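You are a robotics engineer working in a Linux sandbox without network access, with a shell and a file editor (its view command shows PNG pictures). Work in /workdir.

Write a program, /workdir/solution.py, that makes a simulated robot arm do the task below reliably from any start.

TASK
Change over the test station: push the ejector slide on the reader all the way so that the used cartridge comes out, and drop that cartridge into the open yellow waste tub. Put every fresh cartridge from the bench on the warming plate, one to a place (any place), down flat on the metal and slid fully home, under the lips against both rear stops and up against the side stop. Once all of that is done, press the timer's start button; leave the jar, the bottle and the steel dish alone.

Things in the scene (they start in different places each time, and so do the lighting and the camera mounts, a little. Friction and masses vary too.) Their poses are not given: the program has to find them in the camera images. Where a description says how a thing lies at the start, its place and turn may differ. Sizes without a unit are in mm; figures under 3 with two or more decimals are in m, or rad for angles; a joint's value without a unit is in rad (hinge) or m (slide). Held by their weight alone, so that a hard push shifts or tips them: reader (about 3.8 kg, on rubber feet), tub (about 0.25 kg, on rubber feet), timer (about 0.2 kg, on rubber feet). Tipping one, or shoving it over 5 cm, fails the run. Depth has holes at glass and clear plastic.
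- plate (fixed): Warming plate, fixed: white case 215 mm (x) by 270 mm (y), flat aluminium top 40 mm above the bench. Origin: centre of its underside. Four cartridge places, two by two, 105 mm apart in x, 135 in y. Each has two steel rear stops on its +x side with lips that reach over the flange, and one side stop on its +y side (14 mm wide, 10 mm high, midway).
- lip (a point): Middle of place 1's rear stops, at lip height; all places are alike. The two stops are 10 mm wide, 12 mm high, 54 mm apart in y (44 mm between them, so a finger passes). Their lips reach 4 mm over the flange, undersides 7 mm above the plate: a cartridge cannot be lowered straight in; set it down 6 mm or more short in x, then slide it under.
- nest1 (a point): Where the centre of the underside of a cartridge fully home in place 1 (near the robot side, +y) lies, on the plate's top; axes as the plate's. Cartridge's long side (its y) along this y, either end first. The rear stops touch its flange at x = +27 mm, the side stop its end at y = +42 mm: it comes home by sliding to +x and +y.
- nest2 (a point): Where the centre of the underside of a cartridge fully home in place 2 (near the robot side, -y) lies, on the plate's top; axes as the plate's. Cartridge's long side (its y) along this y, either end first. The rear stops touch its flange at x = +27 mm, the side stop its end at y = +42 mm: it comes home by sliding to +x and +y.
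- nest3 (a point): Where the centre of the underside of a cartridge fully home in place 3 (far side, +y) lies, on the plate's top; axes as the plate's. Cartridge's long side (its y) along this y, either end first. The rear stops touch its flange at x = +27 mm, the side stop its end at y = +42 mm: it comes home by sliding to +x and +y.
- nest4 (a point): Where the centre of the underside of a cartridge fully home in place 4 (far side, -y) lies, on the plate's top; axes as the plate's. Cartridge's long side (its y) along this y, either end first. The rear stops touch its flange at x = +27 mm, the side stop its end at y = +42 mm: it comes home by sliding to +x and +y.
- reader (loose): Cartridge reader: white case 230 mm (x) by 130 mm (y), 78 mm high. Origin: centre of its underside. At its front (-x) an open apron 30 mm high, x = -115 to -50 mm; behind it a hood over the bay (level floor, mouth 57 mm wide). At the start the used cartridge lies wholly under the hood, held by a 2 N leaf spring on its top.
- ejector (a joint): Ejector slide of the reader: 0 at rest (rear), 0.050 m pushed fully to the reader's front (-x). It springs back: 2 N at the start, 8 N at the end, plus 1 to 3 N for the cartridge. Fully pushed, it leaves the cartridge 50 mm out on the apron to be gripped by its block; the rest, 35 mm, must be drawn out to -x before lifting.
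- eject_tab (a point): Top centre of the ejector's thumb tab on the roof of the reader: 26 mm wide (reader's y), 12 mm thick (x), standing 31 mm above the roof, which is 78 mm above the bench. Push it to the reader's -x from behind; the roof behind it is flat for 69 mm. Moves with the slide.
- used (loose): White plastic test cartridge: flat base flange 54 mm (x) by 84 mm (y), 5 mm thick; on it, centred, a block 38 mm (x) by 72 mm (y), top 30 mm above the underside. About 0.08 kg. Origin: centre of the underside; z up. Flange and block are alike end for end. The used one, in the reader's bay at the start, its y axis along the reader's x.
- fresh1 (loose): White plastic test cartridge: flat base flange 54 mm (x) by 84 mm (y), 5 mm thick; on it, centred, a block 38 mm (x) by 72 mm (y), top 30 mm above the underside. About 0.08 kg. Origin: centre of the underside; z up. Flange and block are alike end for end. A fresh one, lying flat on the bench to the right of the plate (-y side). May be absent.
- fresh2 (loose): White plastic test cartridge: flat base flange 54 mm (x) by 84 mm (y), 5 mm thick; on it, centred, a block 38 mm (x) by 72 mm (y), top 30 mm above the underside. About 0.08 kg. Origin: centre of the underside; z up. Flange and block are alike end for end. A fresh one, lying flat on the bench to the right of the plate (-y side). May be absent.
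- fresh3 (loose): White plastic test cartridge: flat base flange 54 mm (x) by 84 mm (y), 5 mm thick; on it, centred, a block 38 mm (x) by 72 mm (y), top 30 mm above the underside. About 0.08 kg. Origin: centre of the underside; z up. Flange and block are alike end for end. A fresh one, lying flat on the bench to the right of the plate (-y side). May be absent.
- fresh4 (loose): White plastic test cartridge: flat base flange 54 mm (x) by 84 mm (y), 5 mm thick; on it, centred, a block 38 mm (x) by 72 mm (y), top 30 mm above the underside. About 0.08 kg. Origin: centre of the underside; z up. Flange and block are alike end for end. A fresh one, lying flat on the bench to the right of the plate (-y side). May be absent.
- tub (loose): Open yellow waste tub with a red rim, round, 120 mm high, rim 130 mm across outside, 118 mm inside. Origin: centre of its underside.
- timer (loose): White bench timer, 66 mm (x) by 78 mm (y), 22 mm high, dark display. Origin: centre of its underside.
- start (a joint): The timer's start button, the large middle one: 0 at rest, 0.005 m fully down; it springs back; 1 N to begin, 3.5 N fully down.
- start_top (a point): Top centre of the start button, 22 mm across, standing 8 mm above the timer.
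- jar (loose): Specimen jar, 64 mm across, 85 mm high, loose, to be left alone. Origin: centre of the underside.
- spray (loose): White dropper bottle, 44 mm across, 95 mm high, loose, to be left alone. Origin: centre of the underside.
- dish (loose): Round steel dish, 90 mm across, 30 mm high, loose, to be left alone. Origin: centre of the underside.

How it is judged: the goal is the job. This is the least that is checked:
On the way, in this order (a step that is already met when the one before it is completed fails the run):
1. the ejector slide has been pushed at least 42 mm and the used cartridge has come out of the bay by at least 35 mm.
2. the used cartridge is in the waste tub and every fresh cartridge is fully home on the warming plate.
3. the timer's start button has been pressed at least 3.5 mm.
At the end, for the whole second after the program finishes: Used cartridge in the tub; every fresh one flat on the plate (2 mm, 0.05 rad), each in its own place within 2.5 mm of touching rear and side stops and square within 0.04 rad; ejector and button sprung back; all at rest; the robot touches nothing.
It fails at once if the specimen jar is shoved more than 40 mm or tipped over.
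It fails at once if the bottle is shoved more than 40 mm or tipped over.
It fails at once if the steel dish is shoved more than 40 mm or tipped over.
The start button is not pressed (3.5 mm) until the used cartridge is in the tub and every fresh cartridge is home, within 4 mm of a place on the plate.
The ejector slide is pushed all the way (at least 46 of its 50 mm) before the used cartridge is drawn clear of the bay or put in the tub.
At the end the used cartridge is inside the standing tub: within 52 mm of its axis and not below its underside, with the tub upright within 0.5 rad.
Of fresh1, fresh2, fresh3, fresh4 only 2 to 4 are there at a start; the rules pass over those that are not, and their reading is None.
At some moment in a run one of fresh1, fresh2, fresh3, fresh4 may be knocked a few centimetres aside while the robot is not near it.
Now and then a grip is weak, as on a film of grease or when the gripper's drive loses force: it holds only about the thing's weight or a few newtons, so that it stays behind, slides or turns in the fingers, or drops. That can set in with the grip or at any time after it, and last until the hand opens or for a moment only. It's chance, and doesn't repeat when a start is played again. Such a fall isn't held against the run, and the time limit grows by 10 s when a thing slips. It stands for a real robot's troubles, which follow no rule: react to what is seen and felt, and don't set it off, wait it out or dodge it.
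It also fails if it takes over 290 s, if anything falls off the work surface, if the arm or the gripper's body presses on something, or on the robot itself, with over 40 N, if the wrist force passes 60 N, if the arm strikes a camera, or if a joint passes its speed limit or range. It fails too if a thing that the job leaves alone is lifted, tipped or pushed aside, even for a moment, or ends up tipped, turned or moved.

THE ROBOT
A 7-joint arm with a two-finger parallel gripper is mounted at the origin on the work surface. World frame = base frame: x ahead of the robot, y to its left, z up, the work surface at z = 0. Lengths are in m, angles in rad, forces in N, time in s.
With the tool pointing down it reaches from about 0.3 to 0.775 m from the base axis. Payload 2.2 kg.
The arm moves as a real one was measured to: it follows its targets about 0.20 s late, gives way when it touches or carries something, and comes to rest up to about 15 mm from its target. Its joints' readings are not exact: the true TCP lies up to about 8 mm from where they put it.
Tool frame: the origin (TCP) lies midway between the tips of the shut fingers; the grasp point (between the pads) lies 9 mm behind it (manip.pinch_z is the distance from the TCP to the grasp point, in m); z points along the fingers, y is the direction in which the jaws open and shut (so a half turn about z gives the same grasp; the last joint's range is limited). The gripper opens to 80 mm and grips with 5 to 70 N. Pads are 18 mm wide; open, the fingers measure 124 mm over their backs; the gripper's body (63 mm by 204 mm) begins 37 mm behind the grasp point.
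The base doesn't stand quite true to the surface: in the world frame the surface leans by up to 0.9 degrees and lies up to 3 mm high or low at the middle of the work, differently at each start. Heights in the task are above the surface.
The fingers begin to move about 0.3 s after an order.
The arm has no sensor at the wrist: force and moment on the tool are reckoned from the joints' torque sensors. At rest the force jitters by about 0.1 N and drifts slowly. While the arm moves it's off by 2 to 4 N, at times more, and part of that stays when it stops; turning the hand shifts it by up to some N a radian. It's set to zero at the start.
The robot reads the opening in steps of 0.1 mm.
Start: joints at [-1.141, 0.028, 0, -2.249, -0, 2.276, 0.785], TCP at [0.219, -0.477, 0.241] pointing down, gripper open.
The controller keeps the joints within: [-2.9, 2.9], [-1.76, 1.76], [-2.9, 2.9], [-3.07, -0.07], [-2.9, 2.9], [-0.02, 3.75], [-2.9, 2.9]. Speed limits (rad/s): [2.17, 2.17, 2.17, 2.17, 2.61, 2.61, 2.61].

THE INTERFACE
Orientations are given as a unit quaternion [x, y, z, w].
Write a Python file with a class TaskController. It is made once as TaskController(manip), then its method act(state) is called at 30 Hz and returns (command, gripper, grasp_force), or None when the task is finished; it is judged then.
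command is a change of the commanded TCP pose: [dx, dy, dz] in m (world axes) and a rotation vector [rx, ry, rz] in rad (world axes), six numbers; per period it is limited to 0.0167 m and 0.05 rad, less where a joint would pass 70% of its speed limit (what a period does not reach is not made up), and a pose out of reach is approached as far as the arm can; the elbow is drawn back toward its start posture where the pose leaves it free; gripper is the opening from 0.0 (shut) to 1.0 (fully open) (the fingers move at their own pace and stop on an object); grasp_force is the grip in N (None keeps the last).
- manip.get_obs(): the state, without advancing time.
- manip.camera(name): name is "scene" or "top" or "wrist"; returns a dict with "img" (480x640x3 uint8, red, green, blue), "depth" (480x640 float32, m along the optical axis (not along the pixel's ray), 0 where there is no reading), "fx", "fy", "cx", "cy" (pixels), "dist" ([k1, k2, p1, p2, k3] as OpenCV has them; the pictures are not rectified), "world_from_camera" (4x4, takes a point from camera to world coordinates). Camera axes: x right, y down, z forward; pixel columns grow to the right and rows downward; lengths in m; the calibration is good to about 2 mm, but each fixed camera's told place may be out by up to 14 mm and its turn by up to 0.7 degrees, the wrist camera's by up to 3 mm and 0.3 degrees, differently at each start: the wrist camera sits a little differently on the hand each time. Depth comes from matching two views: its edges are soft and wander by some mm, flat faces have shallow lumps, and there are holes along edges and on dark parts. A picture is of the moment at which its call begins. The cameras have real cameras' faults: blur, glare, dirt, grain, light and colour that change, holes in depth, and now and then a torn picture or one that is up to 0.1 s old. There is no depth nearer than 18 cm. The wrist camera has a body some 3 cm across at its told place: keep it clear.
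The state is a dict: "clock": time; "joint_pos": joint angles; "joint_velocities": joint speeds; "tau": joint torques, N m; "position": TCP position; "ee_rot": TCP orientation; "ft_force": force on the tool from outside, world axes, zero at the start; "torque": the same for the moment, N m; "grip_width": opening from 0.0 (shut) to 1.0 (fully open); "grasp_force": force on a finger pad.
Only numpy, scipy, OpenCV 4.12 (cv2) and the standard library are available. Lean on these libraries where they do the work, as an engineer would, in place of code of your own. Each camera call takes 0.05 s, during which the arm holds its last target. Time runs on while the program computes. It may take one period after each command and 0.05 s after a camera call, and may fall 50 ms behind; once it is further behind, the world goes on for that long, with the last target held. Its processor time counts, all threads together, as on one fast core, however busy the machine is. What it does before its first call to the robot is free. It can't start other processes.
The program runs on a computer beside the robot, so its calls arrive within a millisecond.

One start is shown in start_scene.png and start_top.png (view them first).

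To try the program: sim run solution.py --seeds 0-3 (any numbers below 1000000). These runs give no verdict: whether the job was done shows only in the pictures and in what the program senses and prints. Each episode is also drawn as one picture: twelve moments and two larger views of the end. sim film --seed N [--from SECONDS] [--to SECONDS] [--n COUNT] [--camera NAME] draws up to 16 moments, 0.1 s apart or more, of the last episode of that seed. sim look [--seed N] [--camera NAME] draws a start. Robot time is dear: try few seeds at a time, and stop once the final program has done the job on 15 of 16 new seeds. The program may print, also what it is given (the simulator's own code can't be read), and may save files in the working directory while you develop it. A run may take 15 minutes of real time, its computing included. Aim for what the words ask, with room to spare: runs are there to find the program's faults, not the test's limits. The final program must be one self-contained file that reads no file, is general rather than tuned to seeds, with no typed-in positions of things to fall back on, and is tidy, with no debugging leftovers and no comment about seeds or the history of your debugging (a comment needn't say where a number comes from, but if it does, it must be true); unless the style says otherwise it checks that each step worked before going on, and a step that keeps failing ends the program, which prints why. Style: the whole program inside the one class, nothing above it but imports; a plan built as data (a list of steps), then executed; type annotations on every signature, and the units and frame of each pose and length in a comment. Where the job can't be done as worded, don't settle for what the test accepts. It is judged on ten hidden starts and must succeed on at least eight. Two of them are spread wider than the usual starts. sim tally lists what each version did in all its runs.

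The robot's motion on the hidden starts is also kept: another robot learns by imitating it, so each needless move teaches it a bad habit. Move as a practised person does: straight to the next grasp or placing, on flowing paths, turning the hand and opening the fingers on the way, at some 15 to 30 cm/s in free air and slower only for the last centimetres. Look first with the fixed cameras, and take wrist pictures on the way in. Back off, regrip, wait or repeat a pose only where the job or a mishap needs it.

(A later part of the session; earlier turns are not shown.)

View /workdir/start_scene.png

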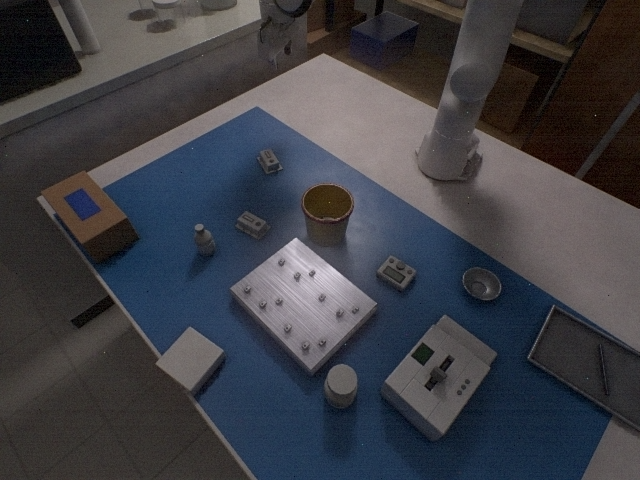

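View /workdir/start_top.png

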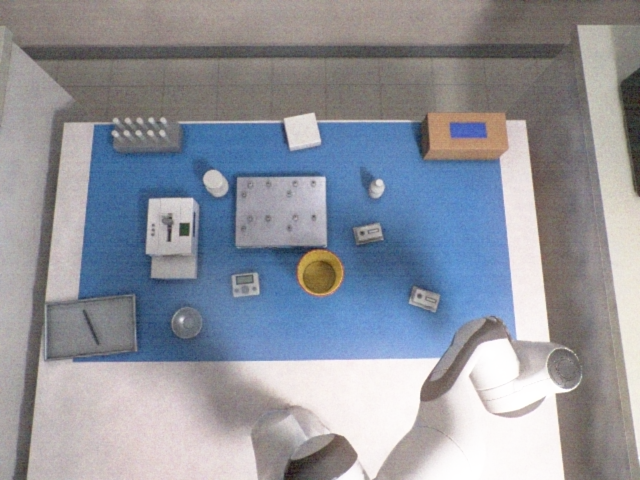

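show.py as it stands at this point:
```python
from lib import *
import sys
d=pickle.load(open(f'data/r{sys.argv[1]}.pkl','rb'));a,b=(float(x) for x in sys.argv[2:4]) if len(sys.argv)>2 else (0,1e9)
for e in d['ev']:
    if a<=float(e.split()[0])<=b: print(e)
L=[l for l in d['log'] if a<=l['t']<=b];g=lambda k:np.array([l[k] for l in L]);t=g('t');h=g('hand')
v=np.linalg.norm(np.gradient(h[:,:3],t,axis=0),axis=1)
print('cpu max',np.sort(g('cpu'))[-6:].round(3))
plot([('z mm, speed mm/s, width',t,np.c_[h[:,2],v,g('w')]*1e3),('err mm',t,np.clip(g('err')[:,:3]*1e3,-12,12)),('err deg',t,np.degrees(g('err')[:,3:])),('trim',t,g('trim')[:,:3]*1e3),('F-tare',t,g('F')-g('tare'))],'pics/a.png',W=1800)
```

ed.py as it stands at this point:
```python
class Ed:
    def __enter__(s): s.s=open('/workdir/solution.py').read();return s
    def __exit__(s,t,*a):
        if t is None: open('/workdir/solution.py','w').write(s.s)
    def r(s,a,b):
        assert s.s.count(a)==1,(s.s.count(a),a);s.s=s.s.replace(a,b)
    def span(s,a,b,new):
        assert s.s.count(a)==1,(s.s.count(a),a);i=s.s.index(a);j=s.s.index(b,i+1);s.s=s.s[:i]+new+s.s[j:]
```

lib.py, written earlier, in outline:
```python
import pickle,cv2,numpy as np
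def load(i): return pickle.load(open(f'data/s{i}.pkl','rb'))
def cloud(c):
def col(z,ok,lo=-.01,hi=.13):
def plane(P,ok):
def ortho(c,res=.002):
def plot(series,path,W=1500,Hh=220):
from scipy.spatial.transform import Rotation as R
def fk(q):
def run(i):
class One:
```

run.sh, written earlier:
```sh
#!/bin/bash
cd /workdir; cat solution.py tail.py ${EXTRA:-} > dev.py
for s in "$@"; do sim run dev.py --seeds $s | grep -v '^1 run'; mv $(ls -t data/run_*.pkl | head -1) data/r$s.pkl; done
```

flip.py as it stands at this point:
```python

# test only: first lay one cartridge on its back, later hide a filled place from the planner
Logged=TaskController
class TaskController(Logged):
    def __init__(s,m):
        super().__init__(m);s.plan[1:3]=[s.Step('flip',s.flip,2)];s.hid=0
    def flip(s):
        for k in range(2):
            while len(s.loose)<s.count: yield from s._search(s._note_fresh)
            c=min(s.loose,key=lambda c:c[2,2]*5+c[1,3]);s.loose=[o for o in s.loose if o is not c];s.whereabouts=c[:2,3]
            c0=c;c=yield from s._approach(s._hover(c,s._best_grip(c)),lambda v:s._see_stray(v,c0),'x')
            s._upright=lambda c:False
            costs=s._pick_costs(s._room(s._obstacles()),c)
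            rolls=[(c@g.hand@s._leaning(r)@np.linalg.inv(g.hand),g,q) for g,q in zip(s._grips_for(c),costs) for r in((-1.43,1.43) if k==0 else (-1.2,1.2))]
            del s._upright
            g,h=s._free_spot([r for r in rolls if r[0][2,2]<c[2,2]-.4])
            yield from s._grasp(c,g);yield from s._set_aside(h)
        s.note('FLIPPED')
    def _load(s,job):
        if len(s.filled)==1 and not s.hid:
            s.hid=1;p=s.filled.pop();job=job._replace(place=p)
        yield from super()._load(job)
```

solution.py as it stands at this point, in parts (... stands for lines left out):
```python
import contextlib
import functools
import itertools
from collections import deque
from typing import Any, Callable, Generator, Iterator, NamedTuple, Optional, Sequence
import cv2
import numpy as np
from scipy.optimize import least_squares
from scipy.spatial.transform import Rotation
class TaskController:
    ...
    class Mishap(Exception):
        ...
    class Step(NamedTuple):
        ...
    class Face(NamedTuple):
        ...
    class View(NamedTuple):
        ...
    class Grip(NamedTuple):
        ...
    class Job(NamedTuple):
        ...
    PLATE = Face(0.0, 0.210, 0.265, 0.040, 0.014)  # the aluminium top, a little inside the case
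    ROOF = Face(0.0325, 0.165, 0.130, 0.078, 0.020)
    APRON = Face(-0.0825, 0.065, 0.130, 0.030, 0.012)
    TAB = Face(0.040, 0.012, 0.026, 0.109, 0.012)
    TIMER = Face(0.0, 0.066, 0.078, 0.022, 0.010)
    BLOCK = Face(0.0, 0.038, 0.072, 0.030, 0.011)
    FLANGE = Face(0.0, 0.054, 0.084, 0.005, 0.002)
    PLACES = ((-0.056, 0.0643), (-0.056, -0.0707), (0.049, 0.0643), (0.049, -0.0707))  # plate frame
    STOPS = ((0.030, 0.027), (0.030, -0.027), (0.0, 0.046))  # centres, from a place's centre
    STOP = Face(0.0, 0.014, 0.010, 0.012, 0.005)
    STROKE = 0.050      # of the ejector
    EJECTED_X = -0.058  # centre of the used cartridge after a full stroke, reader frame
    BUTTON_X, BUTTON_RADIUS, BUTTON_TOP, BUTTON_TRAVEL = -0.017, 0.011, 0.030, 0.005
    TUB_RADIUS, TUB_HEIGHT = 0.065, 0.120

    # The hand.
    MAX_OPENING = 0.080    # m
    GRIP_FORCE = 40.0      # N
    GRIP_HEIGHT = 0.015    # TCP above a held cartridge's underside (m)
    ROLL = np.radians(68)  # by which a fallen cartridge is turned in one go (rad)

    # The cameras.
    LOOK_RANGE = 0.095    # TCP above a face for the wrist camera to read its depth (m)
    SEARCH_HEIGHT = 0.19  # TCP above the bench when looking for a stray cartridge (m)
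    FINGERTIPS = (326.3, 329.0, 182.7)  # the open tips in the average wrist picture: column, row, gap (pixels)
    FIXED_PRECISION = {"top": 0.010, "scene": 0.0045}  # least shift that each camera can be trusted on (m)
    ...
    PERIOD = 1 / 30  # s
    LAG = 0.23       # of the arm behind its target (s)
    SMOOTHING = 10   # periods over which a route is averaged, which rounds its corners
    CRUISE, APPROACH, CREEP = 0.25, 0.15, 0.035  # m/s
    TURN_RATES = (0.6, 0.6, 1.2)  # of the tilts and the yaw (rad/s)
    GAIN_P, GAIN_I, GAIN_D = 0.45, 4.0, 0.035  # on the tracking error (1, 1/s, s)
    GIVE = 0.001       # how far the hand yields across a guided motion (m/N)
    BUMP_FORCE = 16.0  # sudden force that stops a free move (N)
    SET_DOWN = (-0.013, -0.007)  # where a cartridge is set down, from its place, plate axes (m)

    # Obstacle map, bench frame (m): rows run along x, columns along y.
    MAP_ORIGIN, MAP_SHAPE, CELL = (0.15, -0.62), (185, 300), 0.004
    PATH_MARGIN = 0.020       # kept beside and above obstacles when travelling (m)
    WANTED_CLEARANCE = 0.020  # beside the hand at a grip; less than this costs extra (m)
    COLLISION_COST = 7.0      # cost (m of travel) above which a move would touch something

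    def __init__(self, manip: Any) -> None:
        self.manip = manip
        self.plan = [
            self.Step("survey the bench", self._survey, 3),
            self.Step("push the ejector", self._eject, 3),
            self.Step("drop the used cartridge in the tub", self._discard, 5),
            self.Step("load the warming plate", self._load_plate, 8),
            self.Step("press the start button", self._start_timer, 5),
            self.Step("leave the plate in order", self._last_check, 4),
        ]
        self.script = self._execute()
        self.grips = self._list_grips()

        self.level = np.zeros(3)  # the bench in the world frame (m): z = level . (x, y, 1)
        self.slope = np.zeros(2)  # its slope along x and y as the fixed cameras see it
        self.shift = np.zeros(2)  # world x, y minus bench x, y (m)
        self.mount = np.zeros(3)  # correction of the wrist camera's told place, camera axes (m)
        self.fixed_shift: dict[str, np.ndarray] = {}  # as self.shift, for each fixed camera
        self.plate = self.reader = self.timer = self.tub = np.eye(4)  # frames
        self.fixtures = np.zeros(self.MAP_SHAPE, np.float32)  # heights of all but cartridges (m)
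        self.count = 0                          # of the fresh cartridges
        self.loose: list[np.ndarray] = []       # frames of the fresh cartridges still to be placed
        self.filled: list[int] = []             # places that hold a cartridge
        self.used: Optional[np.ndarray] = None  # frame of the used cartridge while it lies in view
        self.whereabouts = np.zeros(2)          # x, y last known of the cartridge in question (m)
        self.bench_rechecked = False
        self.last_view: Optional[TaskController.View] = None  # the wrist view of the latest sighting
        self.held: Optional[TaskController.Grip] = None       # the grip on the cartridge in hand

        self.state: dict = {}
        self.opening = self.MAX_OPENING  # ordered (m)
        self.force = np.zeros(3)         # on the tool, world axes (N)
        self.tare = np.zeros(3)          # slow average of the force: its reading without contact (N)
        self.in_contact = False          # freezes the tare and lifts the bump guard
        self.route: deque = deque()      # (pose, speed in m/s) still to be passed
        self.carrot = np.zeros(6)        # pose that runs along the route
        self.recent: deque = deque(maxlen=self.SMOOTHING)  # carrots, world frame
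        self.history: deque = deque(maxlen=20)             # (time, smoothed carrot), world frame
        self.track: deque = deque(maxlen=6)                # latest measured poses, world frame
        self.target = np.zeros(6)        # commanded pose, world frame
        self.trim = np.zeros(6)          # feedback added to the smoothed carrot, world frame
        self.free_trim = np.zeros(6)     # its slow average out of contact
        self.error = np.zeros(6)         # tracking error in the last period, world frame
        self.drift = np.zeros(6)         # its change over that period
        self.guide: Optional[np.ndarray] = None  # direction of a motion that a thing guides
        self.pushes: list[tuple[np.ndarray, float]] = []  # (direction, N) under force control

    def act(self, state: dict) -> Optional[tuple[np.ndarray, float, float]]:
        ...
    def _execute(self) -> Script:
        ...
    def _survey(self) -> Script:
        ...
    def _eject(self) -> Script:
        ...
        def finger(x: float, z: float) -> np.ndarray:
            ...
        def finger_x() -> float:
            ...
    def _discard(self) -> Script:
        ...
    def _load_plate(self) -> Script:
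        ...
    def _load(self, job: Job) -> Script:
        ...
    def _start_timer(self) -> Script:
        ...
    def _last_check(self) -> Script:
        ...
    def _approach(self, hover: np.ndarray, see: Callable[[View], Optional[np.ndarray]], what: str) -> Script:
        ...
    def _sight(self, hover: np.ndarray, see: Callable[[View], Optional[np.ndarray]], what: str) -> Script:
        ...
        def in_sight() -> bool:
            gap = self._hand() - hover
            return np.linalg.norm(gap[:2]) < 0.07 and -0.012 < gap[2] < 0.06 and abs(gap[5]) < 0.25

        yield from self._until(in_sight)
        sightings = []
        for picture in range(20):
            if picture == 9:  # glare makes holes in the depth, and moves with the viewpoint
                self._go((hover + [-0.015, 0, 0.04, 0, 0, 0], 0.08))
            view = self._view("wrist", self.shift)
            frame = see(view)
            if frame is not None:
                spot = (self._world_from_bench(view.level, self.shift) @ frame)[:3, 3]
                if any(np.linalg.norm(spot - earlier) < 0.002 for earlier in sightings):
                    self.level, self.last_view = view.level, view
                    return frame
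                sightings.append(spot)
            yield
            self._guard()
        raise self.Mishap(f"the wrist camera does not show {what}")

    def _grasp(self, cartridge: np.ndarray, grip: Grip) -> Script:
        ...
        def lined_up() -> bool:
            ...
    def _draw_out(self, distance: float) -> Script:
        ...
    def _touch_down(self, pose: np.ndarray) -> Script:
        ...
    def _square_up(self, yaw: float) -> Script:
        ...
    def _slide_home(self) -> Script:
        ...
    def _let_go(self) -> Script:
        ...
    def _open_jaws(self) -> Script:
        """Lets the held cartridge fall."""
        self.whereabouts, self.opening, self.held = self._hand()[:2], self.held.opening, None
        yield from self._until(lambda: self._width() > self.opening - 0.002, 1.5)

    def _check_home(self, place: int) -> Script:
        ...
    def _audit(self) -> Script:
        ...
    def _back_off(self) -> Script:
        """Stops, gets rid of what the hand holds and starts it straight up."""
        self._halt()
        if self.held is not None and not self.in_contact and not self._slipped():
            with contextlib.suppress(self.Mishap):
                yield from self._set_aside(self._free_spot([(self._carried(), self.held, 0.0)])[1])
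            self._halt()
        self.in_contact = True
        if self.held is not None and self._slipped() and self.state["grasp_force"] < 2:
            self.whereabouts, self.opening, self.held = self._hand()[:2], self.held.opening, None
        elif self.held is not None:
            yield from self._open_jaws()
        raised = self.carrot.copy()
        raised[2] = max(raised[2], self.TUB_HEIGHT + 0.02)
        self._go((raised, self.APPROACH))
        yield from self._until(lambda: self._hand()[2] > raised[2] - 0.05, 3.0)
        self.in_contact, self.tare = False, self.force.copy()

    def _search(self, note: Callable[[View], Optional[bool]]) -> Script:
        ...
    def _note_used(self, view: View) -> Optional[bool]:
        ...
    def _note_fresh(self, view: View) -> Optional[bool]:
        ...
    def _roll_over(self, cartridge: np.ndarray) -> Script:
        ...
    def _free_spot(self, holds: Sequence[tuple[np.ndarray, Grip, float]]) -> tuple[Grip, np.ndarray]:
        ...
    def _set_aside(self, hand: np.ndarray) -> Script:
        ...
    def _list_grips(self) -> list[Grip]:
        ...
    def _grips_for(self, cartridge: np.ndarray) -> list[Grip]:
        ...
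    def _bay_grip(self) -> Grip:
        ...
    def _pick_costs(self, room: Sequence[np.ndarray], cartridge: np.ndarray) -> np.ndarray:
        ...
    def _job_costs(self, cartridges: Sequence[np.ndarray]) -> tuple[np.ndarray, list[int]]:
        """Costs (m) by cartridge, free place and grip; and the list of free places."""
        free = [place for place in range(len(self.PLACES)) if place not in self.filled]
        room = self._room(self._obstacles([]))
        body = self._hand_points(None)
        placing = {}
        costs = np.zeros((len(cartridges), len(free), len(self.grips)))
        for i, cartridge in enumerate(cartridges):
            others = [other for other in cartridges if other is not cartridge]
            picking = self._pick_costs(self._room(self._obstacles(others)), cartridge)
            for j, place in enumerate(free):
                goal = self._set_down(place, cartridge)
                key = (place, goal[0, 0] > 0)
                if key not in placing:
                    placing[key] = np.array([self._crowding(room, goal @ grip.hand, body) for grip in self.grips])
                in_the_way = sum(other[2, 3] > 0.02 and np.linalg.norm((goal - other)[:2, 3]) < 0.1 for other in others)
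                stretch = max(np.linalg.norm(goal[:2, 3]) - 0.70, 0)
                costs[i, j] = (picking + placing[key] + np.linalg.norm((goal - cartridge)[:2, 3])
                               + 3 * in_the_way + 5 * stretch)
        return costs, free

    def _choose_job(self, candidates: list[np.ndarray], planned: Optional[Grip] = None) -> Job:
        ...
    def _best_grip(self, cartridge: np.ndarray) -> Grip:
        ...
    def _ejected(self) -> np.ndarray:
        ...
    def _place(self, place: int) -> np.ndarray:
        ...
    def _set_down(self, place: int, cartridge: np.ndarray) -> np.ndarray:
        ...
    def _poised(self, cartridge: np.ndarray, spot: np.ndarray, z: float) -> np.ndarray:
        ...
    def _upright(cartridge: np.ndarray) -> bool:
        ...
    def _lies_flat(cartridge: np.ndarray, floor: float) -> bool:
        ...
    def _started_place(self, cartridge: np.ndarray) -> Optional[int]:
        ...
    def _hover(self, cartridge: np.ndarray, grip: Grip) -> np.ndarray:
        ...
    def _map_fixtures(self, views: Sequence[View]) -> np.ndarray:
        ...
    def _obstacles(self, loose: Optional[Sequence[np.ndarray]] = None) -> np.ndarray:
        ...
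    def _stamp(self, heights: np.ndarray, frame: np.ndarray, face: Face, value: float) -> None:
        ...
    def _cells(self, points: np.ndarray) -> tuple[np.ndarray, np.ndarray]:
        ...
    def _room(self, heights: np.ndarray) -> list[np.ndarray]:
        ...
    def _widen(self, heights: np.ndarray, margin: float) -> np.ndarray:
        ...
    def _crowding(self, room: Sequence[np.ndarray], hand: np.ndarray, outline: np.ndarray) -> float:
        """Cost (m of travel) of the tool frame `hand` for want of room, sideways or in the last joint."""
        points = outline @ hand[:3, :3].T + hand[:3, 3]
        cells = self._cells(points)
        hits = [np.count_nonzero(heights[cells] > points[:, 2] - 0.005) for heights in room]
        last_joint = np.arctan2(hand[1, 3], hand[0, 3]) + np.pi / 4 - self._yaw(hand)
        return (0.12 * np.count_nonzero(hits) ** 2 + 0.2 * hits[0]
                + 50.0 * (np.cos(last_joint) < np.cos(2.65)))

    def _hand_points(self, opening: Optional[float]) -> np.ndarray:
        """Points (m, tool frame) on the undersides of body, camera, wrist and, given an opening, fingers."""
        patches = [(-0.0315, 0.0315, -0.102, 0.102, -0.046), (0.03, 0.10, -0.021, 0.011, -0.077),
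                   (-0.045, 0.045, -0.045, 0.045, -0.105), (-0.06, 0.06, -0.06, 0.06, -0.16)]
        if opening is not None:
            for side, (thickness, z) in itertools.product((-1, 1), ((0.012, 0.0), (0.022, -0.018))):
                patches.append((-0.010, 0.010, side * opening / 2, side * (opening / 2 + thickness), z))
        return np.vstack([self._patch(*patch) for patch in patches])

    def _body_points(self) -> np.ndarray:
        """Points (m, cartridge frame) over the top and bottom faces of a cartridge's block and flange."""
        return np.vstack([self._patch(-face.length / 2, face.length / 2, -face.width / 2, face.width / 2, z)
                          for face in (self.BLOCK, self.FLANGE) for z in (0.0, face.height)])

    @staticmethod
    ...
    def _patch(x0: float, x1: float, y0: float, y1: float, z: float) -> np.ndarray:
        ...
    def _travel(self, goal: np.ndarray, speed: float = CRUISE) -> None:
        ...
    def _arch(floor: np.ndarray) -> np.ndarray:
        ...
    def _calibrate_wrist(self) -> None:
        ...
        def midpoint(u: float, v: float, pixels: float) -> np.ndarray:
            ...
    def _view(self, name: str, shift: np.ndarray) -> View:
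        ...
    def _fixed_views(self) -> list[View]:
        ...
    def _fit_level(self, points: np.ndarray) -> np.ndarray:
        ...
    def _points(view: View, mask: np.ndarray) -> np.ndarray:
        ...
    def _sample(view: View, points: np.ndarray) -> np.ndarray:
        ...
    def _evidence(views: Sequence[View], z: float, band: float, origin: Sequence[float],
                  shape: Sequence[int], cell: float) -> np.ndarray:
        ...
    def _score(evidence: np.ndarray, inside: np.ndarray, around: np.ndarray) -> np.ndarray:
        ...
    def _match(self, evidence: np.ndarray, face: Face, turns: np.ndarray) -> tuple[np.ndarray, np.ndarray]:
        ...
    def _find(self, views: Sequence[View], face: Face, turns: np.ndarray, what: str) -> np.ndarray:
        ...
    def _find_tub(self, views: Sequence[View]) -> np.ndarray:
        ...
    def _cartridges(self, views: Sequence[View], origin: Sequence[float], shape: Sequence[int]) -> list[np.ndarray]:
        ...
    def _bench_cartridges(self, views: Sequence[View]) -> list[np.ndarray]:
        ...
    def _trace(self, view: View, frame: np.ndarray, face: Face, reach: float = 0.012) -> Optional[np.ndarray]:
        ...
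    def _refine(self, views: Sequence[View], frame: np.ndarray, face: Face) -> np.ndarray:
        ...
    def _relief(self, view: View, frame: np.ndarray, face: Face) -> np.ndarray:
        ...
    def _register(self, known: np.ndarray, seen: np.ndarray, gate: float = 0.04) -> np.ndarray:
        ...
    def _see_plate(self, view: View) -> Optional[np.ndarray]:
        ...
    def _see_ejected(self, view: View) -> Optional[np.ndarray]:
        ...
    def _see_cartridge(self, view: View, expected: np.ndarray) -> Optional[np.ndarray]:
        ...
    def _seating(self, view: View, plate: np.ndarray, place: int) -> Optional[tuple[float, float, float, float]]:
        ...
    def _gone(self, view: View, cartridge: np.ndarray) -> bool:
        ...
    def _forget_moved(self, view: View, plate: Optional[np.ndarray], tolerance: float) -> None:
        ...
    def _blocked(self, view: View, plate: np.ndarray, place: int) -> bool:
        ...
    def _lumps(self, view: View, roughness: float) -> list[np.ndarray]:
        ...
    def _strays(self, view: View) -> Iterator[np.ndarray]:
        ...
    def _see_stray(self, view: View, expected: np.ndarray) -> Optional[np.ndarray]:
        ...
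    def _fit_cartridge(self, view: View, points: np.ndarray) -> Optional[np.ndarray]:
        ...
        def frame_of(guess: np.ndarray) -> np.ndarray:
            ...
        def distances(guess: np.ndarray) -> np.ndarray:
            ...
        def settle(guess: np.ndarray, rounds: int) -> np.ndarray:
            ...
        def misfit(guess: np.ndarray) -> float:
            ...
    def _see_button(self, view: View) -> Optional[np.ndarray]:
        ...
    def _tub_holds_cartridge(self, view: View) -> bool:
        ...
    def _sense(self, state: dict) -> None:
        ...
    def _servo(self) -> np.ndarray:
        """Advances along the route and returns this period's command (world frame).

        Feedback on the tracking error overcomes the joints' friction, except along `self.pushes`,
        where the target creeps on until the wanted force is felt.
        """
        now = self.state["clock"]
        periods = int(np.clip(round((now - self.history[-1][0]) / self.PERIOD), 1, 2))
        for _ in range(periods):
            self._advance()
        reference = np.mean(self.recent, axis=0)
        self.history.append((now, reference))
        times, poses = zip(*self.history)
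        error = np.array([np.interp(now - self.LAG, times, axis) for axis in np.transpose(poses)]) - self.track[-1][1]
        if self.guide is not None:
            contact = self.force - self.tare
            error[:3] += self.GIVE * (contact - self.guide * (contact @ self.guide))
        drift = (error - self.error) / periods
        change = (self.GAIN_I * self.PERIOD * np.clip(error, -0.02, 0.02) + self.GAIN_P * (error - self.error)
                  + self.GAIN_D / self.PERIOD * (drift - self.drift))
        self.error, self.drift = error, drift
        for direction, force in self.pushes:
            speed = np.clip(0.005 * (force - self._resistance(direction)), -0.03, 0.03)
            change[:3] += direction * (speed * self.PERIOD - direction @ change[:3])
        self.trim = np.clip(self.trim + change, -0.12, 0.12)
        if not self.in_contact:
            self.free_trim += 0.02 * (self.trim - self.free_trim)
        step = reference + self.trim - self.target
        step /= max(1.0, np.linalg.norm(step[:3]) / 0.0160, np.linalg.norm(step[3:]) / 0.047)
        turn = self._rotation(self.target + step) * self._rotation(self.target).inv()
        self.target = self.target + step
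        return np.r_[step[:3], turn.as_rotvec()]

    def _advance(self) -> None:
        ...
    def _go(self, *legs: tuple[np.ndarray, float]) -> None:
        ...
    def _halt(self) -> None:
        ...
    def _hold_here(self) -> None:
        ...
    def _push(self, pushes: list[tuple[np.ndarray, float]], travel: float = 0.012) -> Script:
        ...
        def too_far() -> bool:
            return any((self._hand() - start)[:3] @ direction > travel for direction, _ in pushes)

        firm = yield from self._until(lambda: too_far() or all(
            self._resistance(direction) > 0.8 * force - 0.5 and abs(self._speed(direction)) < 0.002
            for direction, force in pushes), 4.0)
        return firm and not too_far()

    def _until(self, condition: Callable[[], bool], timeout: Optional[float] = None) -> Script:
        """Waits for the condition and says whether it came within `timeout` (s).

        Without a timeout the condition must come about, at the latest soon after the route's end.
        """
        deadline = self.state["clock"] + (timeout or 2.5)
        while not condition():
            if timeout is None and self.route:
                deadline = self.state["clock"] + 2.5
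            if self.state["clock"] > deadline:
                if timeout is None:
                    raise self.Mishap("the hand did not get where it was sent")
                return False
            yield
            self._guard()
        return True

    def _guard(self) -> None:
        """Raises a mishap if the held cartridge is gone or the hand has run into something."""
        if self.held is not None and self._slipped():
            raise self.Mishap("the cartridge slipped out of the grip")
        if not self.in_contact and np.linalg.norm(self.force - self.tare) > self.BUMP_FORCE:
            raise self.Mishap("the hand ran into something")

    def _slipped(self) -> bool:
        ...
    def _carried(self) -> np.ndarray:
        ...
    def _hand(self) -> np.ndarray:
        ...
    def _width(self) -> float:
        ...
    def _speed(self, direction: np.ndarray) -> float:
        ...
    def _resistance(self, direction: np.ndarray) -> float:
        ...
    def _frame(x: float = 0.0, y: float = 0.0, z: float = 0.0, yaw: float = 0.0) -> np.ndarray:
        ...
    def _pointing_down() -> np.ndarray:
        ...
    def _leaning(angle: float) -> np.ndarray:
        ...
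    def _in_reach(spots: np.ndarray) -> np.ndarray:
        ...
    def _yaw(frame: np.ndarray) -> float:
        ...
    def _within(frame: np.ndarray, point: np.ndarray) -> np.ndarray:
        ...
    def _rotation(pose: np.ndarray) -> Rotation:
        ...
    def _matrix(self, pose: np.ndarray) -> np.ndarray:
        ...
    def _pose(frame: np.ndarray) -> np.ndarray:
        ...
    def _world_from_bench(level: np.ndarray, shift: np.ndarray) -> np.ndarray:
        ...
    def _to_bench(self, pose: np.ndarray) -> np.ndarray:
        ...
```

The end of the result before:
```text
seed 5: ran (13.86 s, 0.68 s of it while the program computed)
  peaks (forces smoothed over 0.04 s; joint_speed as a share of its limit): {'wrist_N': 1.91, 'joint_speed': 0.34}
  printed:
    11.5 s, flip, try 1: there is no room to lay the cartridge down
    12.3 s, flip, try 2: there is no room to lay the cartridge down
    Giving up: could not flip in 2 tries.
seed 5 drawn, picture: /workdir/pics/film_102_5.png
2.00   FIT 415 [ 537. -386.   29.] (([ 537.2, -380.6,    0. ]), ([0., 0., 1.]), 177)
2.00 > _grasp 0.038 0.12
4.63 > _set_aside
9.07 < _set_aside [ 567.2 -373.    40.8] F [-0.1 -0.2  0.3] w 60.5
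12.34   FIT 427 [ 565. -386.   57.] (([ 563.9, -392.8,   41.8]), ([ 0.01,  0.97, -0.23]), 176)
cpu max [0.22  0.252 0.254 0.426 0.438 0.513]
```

```bash
cd /workdir; sed -i 's/else (-1.2,1.2)/else (-.55,.55)/; s/c\[2,2\]-.4\]/c[2,2]-.3]/' flip.py; EXTRA=flip.py ./run.sh 5; python3 show.py 5 | grep -E 'FLIP|FIT|!!|SEAT|> _grasp|roll|aside|cpu' | awk '!/FIT/{if(f)print f;f="";print} /FIT/{f=$0}' | sed 's/array//g'
```

```text
seed 5: stopped at 17.00 s: the arm or the gripper's body pressed on something with over 40 N (arm wrist1 on tub_c11) (17.0 s, 0.39 s of it while the program computed)
  peaks (forces smoothed over 0.04 s; joint_speed as a share of its limit): {'wrist_N': 2.35, 'joint_speed': 0.34}
seed 5 drawn, picture: /workdir/pics/film_103_5.png
2.00   FIT 415 [ 537. -386.   29.] (([ 537.2, -380.6,    0. ]), ([0., 0., 1.]), 177)
2.00 > _grasp 0.038 0.12
4.63 > _set_aside
9.07 < _set_aside [ 567.2 -373.    40.8] F [-0.1 -0.2  0.3] w 60.5
12.34   FIT 427 [ 565. -386.   57.] (([ 563.9, -392.8,   41.8]), ([ 0.01,  0.97, -0.23]), 176)
cpu max [0.22  0.252 0.254 0.426 0.438 0.513]
ls: cannot access 'data/run_*.pkl': No such file or directory
mv: missing destination file operand after 'data/r5.pkl'
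Try 'mv --help' for more information.
```

```bash
cd /workdir; sim film --seed 5 --from 12 --to 17 --n 6 --camera scene
```

View /workdir/pics/film_103_5.png

```text
picture: /workdir/pics/part_2_5.png
```

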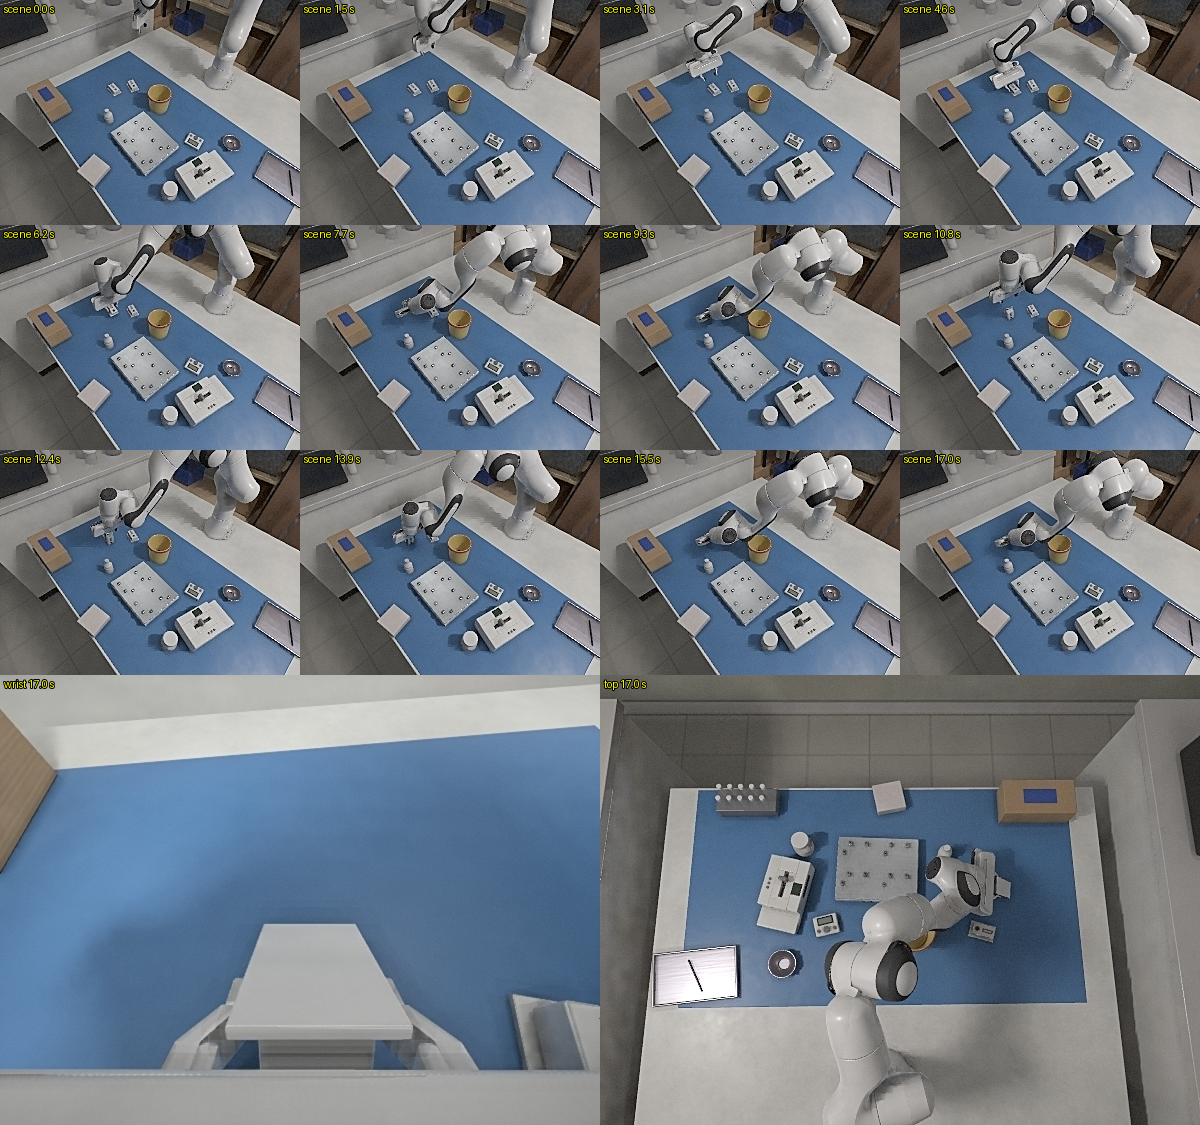

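```bash
cd /workdir; python3 - <<'E'
from ed import Ed
with Ed() as e:
    e.r("""        points = outline @ hand[:3, :3].T + hand[:3, 3]
        cells""","""        points = outline @ hand[:3, :3].T + hand[:3, 3]
        if hand[2, 2] > -0.95:
            points = np.vstack([points, self._wrist_points(hand)])
        cells""")
    e.r("undersides of body, camera, wrist and,","undersides of body, camera, flange and,")
    e.r("    def _body_points(",'''    def _wrist_points(self, hand: np.ndarray) -> np.ndarray:
        """Bench points (m) under the wrist's housing, which comes low only when the tool frame leans far."""
        fingers = hand[:3, 2]
        top = hand[:3, 3] - 0.219 * fingers
        elbow = np.r_[0.2 * top[:2] / np.linalg.norm(top[:2]), 0.55]  # roughly
        axle = np.cross(fingers, elbow - top)
        axle /= np.linalg.norm(axle)
        axes = np.array([np.cross(axle, fingers), axle, fingers])
        return top + self._patch(-0.04, 0.16, -0.12, 0.12, 0.0) @ axes - (0, 0, 0.06)

    def _body_points(''')
E
EXTRA=flip.py ./run.sh 5; python3 show.py 5 | grep -E 'FLIP|FIT|!!|SEAT|> _grasp|roll|aside|cpu' | awk '!/FIT/{if(f)print f;f="";print} /FIT/{f=$0}' | sed 's/array//g'
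```

```text
seed 5: ran (17.96 s, 0.28 s of it while the program computed)
  peaks (forces smoothed over 0.04 s; joint_speed as a share of its limit): {'wrist_N': 1.97, 'joint_speed': 0.66}
  printed:
    13.8 s, flip, try 1: the hand did not get where it was sent
    16.7 s, flip, try 2: the hand did not get where it was sent
    Giving up: could not flip in 2 tries.
seed 5 drawn, picture: /workdir/pics/film_104_5.png
2.09   FIT 406 [ 537. -386.   29.] (([ 537.2, -380.8,    0. ]), ([0., 0., 1.]), 177)
2.09 > _grasp 0.038 0.12
4.79 > _set_aside
9.29 < _set_aside [ 566.  -386.1   40.8] F [0.1 0.1 0.6] w 60.7
13.76 !! _search the hand did not get where it was sent
16.66 !! _search the hand did not get where it was sent
cpu max [0.006 0.012 0.012 0.21  0.295 0.597]
```

```bash
cd /workdir; python3 - <<'E'
from lib import *
np.set_printoptions(precision=2,suppress=True,linewidth=200)
d=pickle.load(open('data/r5.pkl','rb'))
for l in d['log'][120::10]: print('%.1f'%l['t'],l['hand'],'q',l['q'],'trim',l['trim'])
E
```

```text
4.7 [ 0.54 -0.39  0.01 -0.6   0.03 -1.63] q [-0.12  0.84 -0.48 -1.86 -0.69  2.82  2.64] trim [ 0.   -0.   -0.    0.01 -0.01  0.  ]
5.1 [ 0.54 -0.39  0.01 -0.6   0.03 -1.62] q [-0.13  0.84 -0.48 -1.86 -0.68  2.82  2.62] trim [ 0.   -0.    0.    0.02 -0.01  0.  ]
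5.4 [ 0.54 -0.39  0.04 -0.57  0.02 -1.62] q [-0.14  0.78 -0.46 -1.88 -0.64  2.79  2.54] trim [-0.01  0.    0.01  0.02  0.    0.  ]
5.7 [ 0.54 -0.38  0.06 -0.4   0.02 -1.62] q [-0.32  0.68 -0.27 -1.89 -0.45  2.71  2.29] trim [-0.    0.    0.01  0.02 -0.    0.01]
6.1 [ 0.54 -0.38  0.06 -0.2   0.01 -1.62] q [-0.52  0.66 -0.08 -1.84 -0.24  2.6   2.03] trim [ 0.   -0.    0.01  0.01 -0.01  0.01]
6.4 [ 0.55 -0.38  0.07 -0.01  0.   -1.62] q [-0.66  0.69  0.06 -1.73 -0.06  2.43  1.84] trim [ 0.01 -0.   -0.    0.02 -0.01  0.01]
6.7 [ 0.55 -0.39  0.07  0.2  -0.   -1.62] q [-0.76  0.77  0.15 -1.58  0.07  2.24  1.7 ] trim [ 0.01 -0.    0.    0.02 -0.02  0.01]
7.1 [ 0.56 -0.39  0.07  0.4  -0.02 -1.62] q [-0.84  0.86  0.21 -1.4   0.18  2.02  1.62] trim [ 0.01 -0.01  0.    0.03 -0.03  0.01]
7.4 [ 0.56 -0.38  0.08  0.6  -0.02 -1.62] q [-0.89  0.99  0.25 -1.19  0.26  1.78  1.59] trim [ 0.01 -0.01 -0.    0.03 -0.03  0.01]
7.7 [ 0.57 -0.39  0.08  0.78 -0.03 -1.6 ] q [-0.92  1.18  0.3  -0.88  0.31  1.53  1.59] trim [ 0.01 -0.01 -0.    0.03 -0.04 -0.01]
8.1 [ 0.57 -0.39  0.06  0.84 -0.05 -1.61] q [-0.92  1.33  0.32 -0.69  0.32  1.44  1.6 ] trim [ 0.01 -0.    0.01  0.02 -0.02 -0.01]
8.4 [ 0.57 -0.39  0.05  0.85 -0.05 -1.62] q [-0.91  1.34  0.32 -0.69  0.32  1.44  1.61] trim [ 0.   -0.    0.    0.   -0.02 -0.02]
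8.7 [ 0.57 -0.38  0.04  0.85 -0.05 -1.62] q [-0.91  1.35  0.32 -0.69  0.32  1.46  1.61] trim [ 0.   -0.    0.   -0.01 -0.   -0.01]
9.1 [ 0.57 -0.39  0.04  0.84 -0.05 -1.62] q [-0.91  1.35  0.32 -0.69  0.31  1.46  1.61] trim [ 0.   -0.    0.   -0.02  0.01 -0.  ]
9.4 [ 0.57 -0.39  0.04  0.84 -0.04 -1.62] q [-0.91  1.35  0.32 -0.69  0.31  1.46  1.61] trim [-0.   -0.    0.   -0.02  0.01  0.  ]
9.7 [ 0.56 -0.39  0.05  0.83 -0.03 -1.61] q [-0.91  1.37  0.32 -0.62  0.28  1.41  1.61] trim [ 0.   -0.   -0.   -0.01  0.   -0.01]
10.1 [ 0.55 -0.41  0.09  0.81 -0.04 -1.62] q [-0.96  1.39  0.47 -0.51  0.15  1.33  1.67] trim [ 0.01 -0.02  0.    0.02  0.01 -0.01]
10.4 [ 0.55 -0.43  0.13  0.77 -0.05 -1.62] q [-0.93  1.4   0.47 -0.37  0.12  1.24  1.7 ] trim [ 0.02 -0.02  0.   -0.02  0.02 -0.  ]
10.7 [ 0.58 -0.42  0.14  0.57 -0.   -1.61] q [-0.8   1.45  0.39 -0.16  0.05  1.24  1.73] trim [ 0.   -0.01  0.01 -0.04  0.   -0.01]
11.1 [ 0.6  -0.43  0.16  0.37  0.   -1.62] q [-0.73  1.45  0.32 -0.09 -0.03  1.31  1.74] trim [-0.03  0.03  0.01 -0.07 -0.02 -0.01]
11.4 [ 0.63 -0.44  0.19  0.17  0.02 -1.62] q [-0.65  1.42  0.25 -0.08 -0.12  1.38  1.78] trim [-0.07  0.06  0.   -0.1  -0.05 -0.02]
11.7 [ 0.64 -0.43  0.19  0.05  0.03 -1.62] q [-0.61  1.41  0.21 -0.08 -0.18  1.43  1.81] trim [-0.1   0.09 -0.01 -0.12 -0.08 -0.02]
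12.1 [ 0.64 -0.43  0.2   0.05  0.03 -1.62] q [-0.61  1.41  0.21 -0.08 -0.18  1.44  1.82] trim [-0.12  0.11 -0.02 -0.12 -0.1  -0.02]
12.4 [ 0.65 -0.43  0.19  0.04  0.02 -1.62] q [-0.59  1.41  0.21 -0.08 -0.18  1.45  1.83] trim [-0.12  0.12 -0.02 -0.12 -0.12 -0.02]
12.7 [ 0.65 -0.42  0.19  0.04  0.02 -1.62] q [-0.59  1.42  0.22 -0.08 -0.18  1.46  1.83] trim [-0.12  0.12 -0.02 -0.12 -0.12 -0.02]
13.1 [ 0.65 -0.42  0.19  0.05  0.02 -1.62] q [-0.59  1.42  0.22 -0.08 -0.19  1.46  1.83] trim [-0.12  0.12 -0.02 -0.12 -0.12 -0.02]
13.4 [ 0.65 -0.42  0.19  0.05  0.02 -1.62] q [-0.59  1.42  0.22 -0.08 -0.19  1.46  1.83] trim [-0.12  0.12 -0.02 -0.12 -0.12 -0.02]
13.7 [ 0.65 -0.42  0.19  0.05  0.02 -1.62] q [-0.59  1.42  0.22 -0.08 -0.19  1.46  1.83] trim [-0.12  0.12 -0.02 -0.12 -0.12 -0.02]
14.1 [ 0.67 -0.43  0.18  0.03 -0.01 -1.61] q [-0.59  1.39  0.19 -0.15 -0.16  1.54  1.83] trim [-0.11  0.09 -0.01 -0.11 -0.09 -0.02]
14.4 [ 0.66 -0.43  0.19  0.03  0.03 -1.62] q [-0.59  1.37  0.12 -0.15 -0.11  1.49  1.83] trim [-0.12  0.12 -0.01 -0.12 -0.12 -0.02]
14.7 [ 0.66 -0.42  0.19  0.04  0.03 -1.61] q [-0.58  1.38  0.12 -0.13 -0.11  1.48  1.84] trim [-0.12  0.12 -0.02 -0.12 -0.12 -0.03]
15.1 [ 0.66 -0.42  0.19  0.04  0.03 -1.62] q [-0.58  1.39  0.12 -0.12 -0.11  1.48  1.84] trim [-0.12  0.12 -0.02 -0.12 -0.12 -0.03]
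15.4 [ 0.66 -0.42  0.19  0.04  0.02 -1.61] q [-0.58  1.39  0.22 -0.12 -0.2   1.48  1.85] trim [-0.12  0.12 -0.02 -0.12 -0.12 -0.04]
15.7 [ 0.66 -0.42  0.19  0.03  0.03 -1.61] q [-0.6   1.4   0.54 -0.11 -0.52  1.47  1.86] trim [-0.12  0.12 -0.02 -0.12 -0.12 -0.05]
16.1 [ 0.66 -0.42  0.19  0.03  0.02 -1.61] q [-0.61  1.42  0.86 -0.1  -0.83  1.47  1.87] trim [-0.12  0.12 -0.02 -0.12 -0.12 -0.05]
16.4 [ 0.66 -0.42  0.19  0.04  0.02 -1.62] q [-0.61  1.44  1.13 -0.09 -1.09  1.46  1.88] trim [-0.12  0.12 -0.02 -0.12 -0.12 -0.05]
```

```bash
cd /workdir; python3 - <<'E'
from ed import Ed
with Ed() as e:
    e.r("for want of room, sideways or in the last joint.","for want of room, of reach or of turn in the last joint.")
    e.r("""        return (0.12 * np.count_nonzero(hits) ** 2 + 0.2 * hits[0]
                + 50.0""","""        stretch = np.linalg.norm(hand[:3, 3] - 0.27 * hand[:3, 2] - self.SHOULDER) - self.EASY_REACH
        return (0.12 * np.count_nonzero(hits) ** 2 + 0.2 * hits[0] + 5 * max(stretch, 0) + 200 * max(stretch - 0.05, 0)
                + 50.0""")
    e.r("""                stretch = max(np.linalg.norm(goal[:2, 3]) - 0.70, 0)
                costs[i, j] = (picking + placing[key] + np.linalg.norm((goal - cartridge)[:2, 3])
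                               + 3 * in_the_way + 5 * stretch)
""","""                costs[i, j] = picking + placing[key] + np.linalg.norm((goal - cartridge)[:2, 3]) + 3 * in_the_way
""")
    e.r("    # The hand.\n","    # The arm and the hand.\n    SHOULDER = (0.0, 0.0, 0.333)  # world frame (m)\n    EASY_REACH = 0.71      # from the shoulder to the top of the wrist (m)\n")
    e.r("self.trim = np.clip(self.trim + change, -0.12, 0.12)","self.trim = self.trim + change")
    e.r("    BUMP_FORCE = 16.0  # sudden force that stops a free move (N)\n","    BUMP_FORCE = 16.0  # sudden force that stops a free move (N)\n    JAM_FORCE = 32.0   # force that stops a move in contact (N)\n")
    e.r("if not self.in_contact and np.linalg.norm(self.force - self.tare) > self.BUMP_FORCE:","if np.linalg.norm(self.force - self.tare) > (self.JAM_FORCE if self.in_contact else self.BUMP_FORCE):")
    e.r("# freezes the tare and lifts the bump guard","# freezes the tare and raises the force limit")
    e.r("timeout: Optional[float] = None) -> Script:","timeout: Optional[float] = None, guarded: bool = True) -> Script:")
    e.r("""            yield
            self._guard()
        return True""","""            yield
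            if guarded:
                self._guard()
        return True""")
    e.r("self.opening - 0.002, 1.5)","self.opening - 0.002, 1.5, guarded=False)")
    e.r("raised[2] - 0.05, 3.0)","raised[2] - 0.05, 3.0, guarded=False)")
E
EXTRA=flip.py ./run.sh 5; python3 show.py 5 | grep -E 'FLIP|FIT|!!|SEAT|> _grasp|roll|aside|cpu' | awk '!/FIT/{if(f)print f;f="";print} /FIT/{f=$0}' | sed 's/array//g'
```

```text
seed 5: ran (24.37 s, 3.68 s of it while the program computed)
  peaks (forces smoothed over 0.04 s; joint_speed as a share of its limit): {'wrist_N': 1.95, 'joint_speed': 0.37}
  printed:
    16.7 s, flip, try 1: the wrist camera does not show x
    22.7 s, flip, try 2: the wrist camera does not show x
    Giving up: could not flip in 2 tries.
seed 5 drawn, picture: /workdir/pics/film_105_5.png
2.05   FIT 443 [ 536. -385.   29.] (([ 537. , -380.3,    0. ]), ([0., 0., 1.]), 177)
2.05 > _grasp 0.038 0.12
4.72 > _set_aside
9.09 < _set_aside [ 504.9 -242.1   41.7] F [0.  0.2 0.4] w 60.7
22.54   FIT 462 [ 498. -255.   74.] None
cpu max [0.239 0.241 0.243 0.246 0.249 0.573]
```

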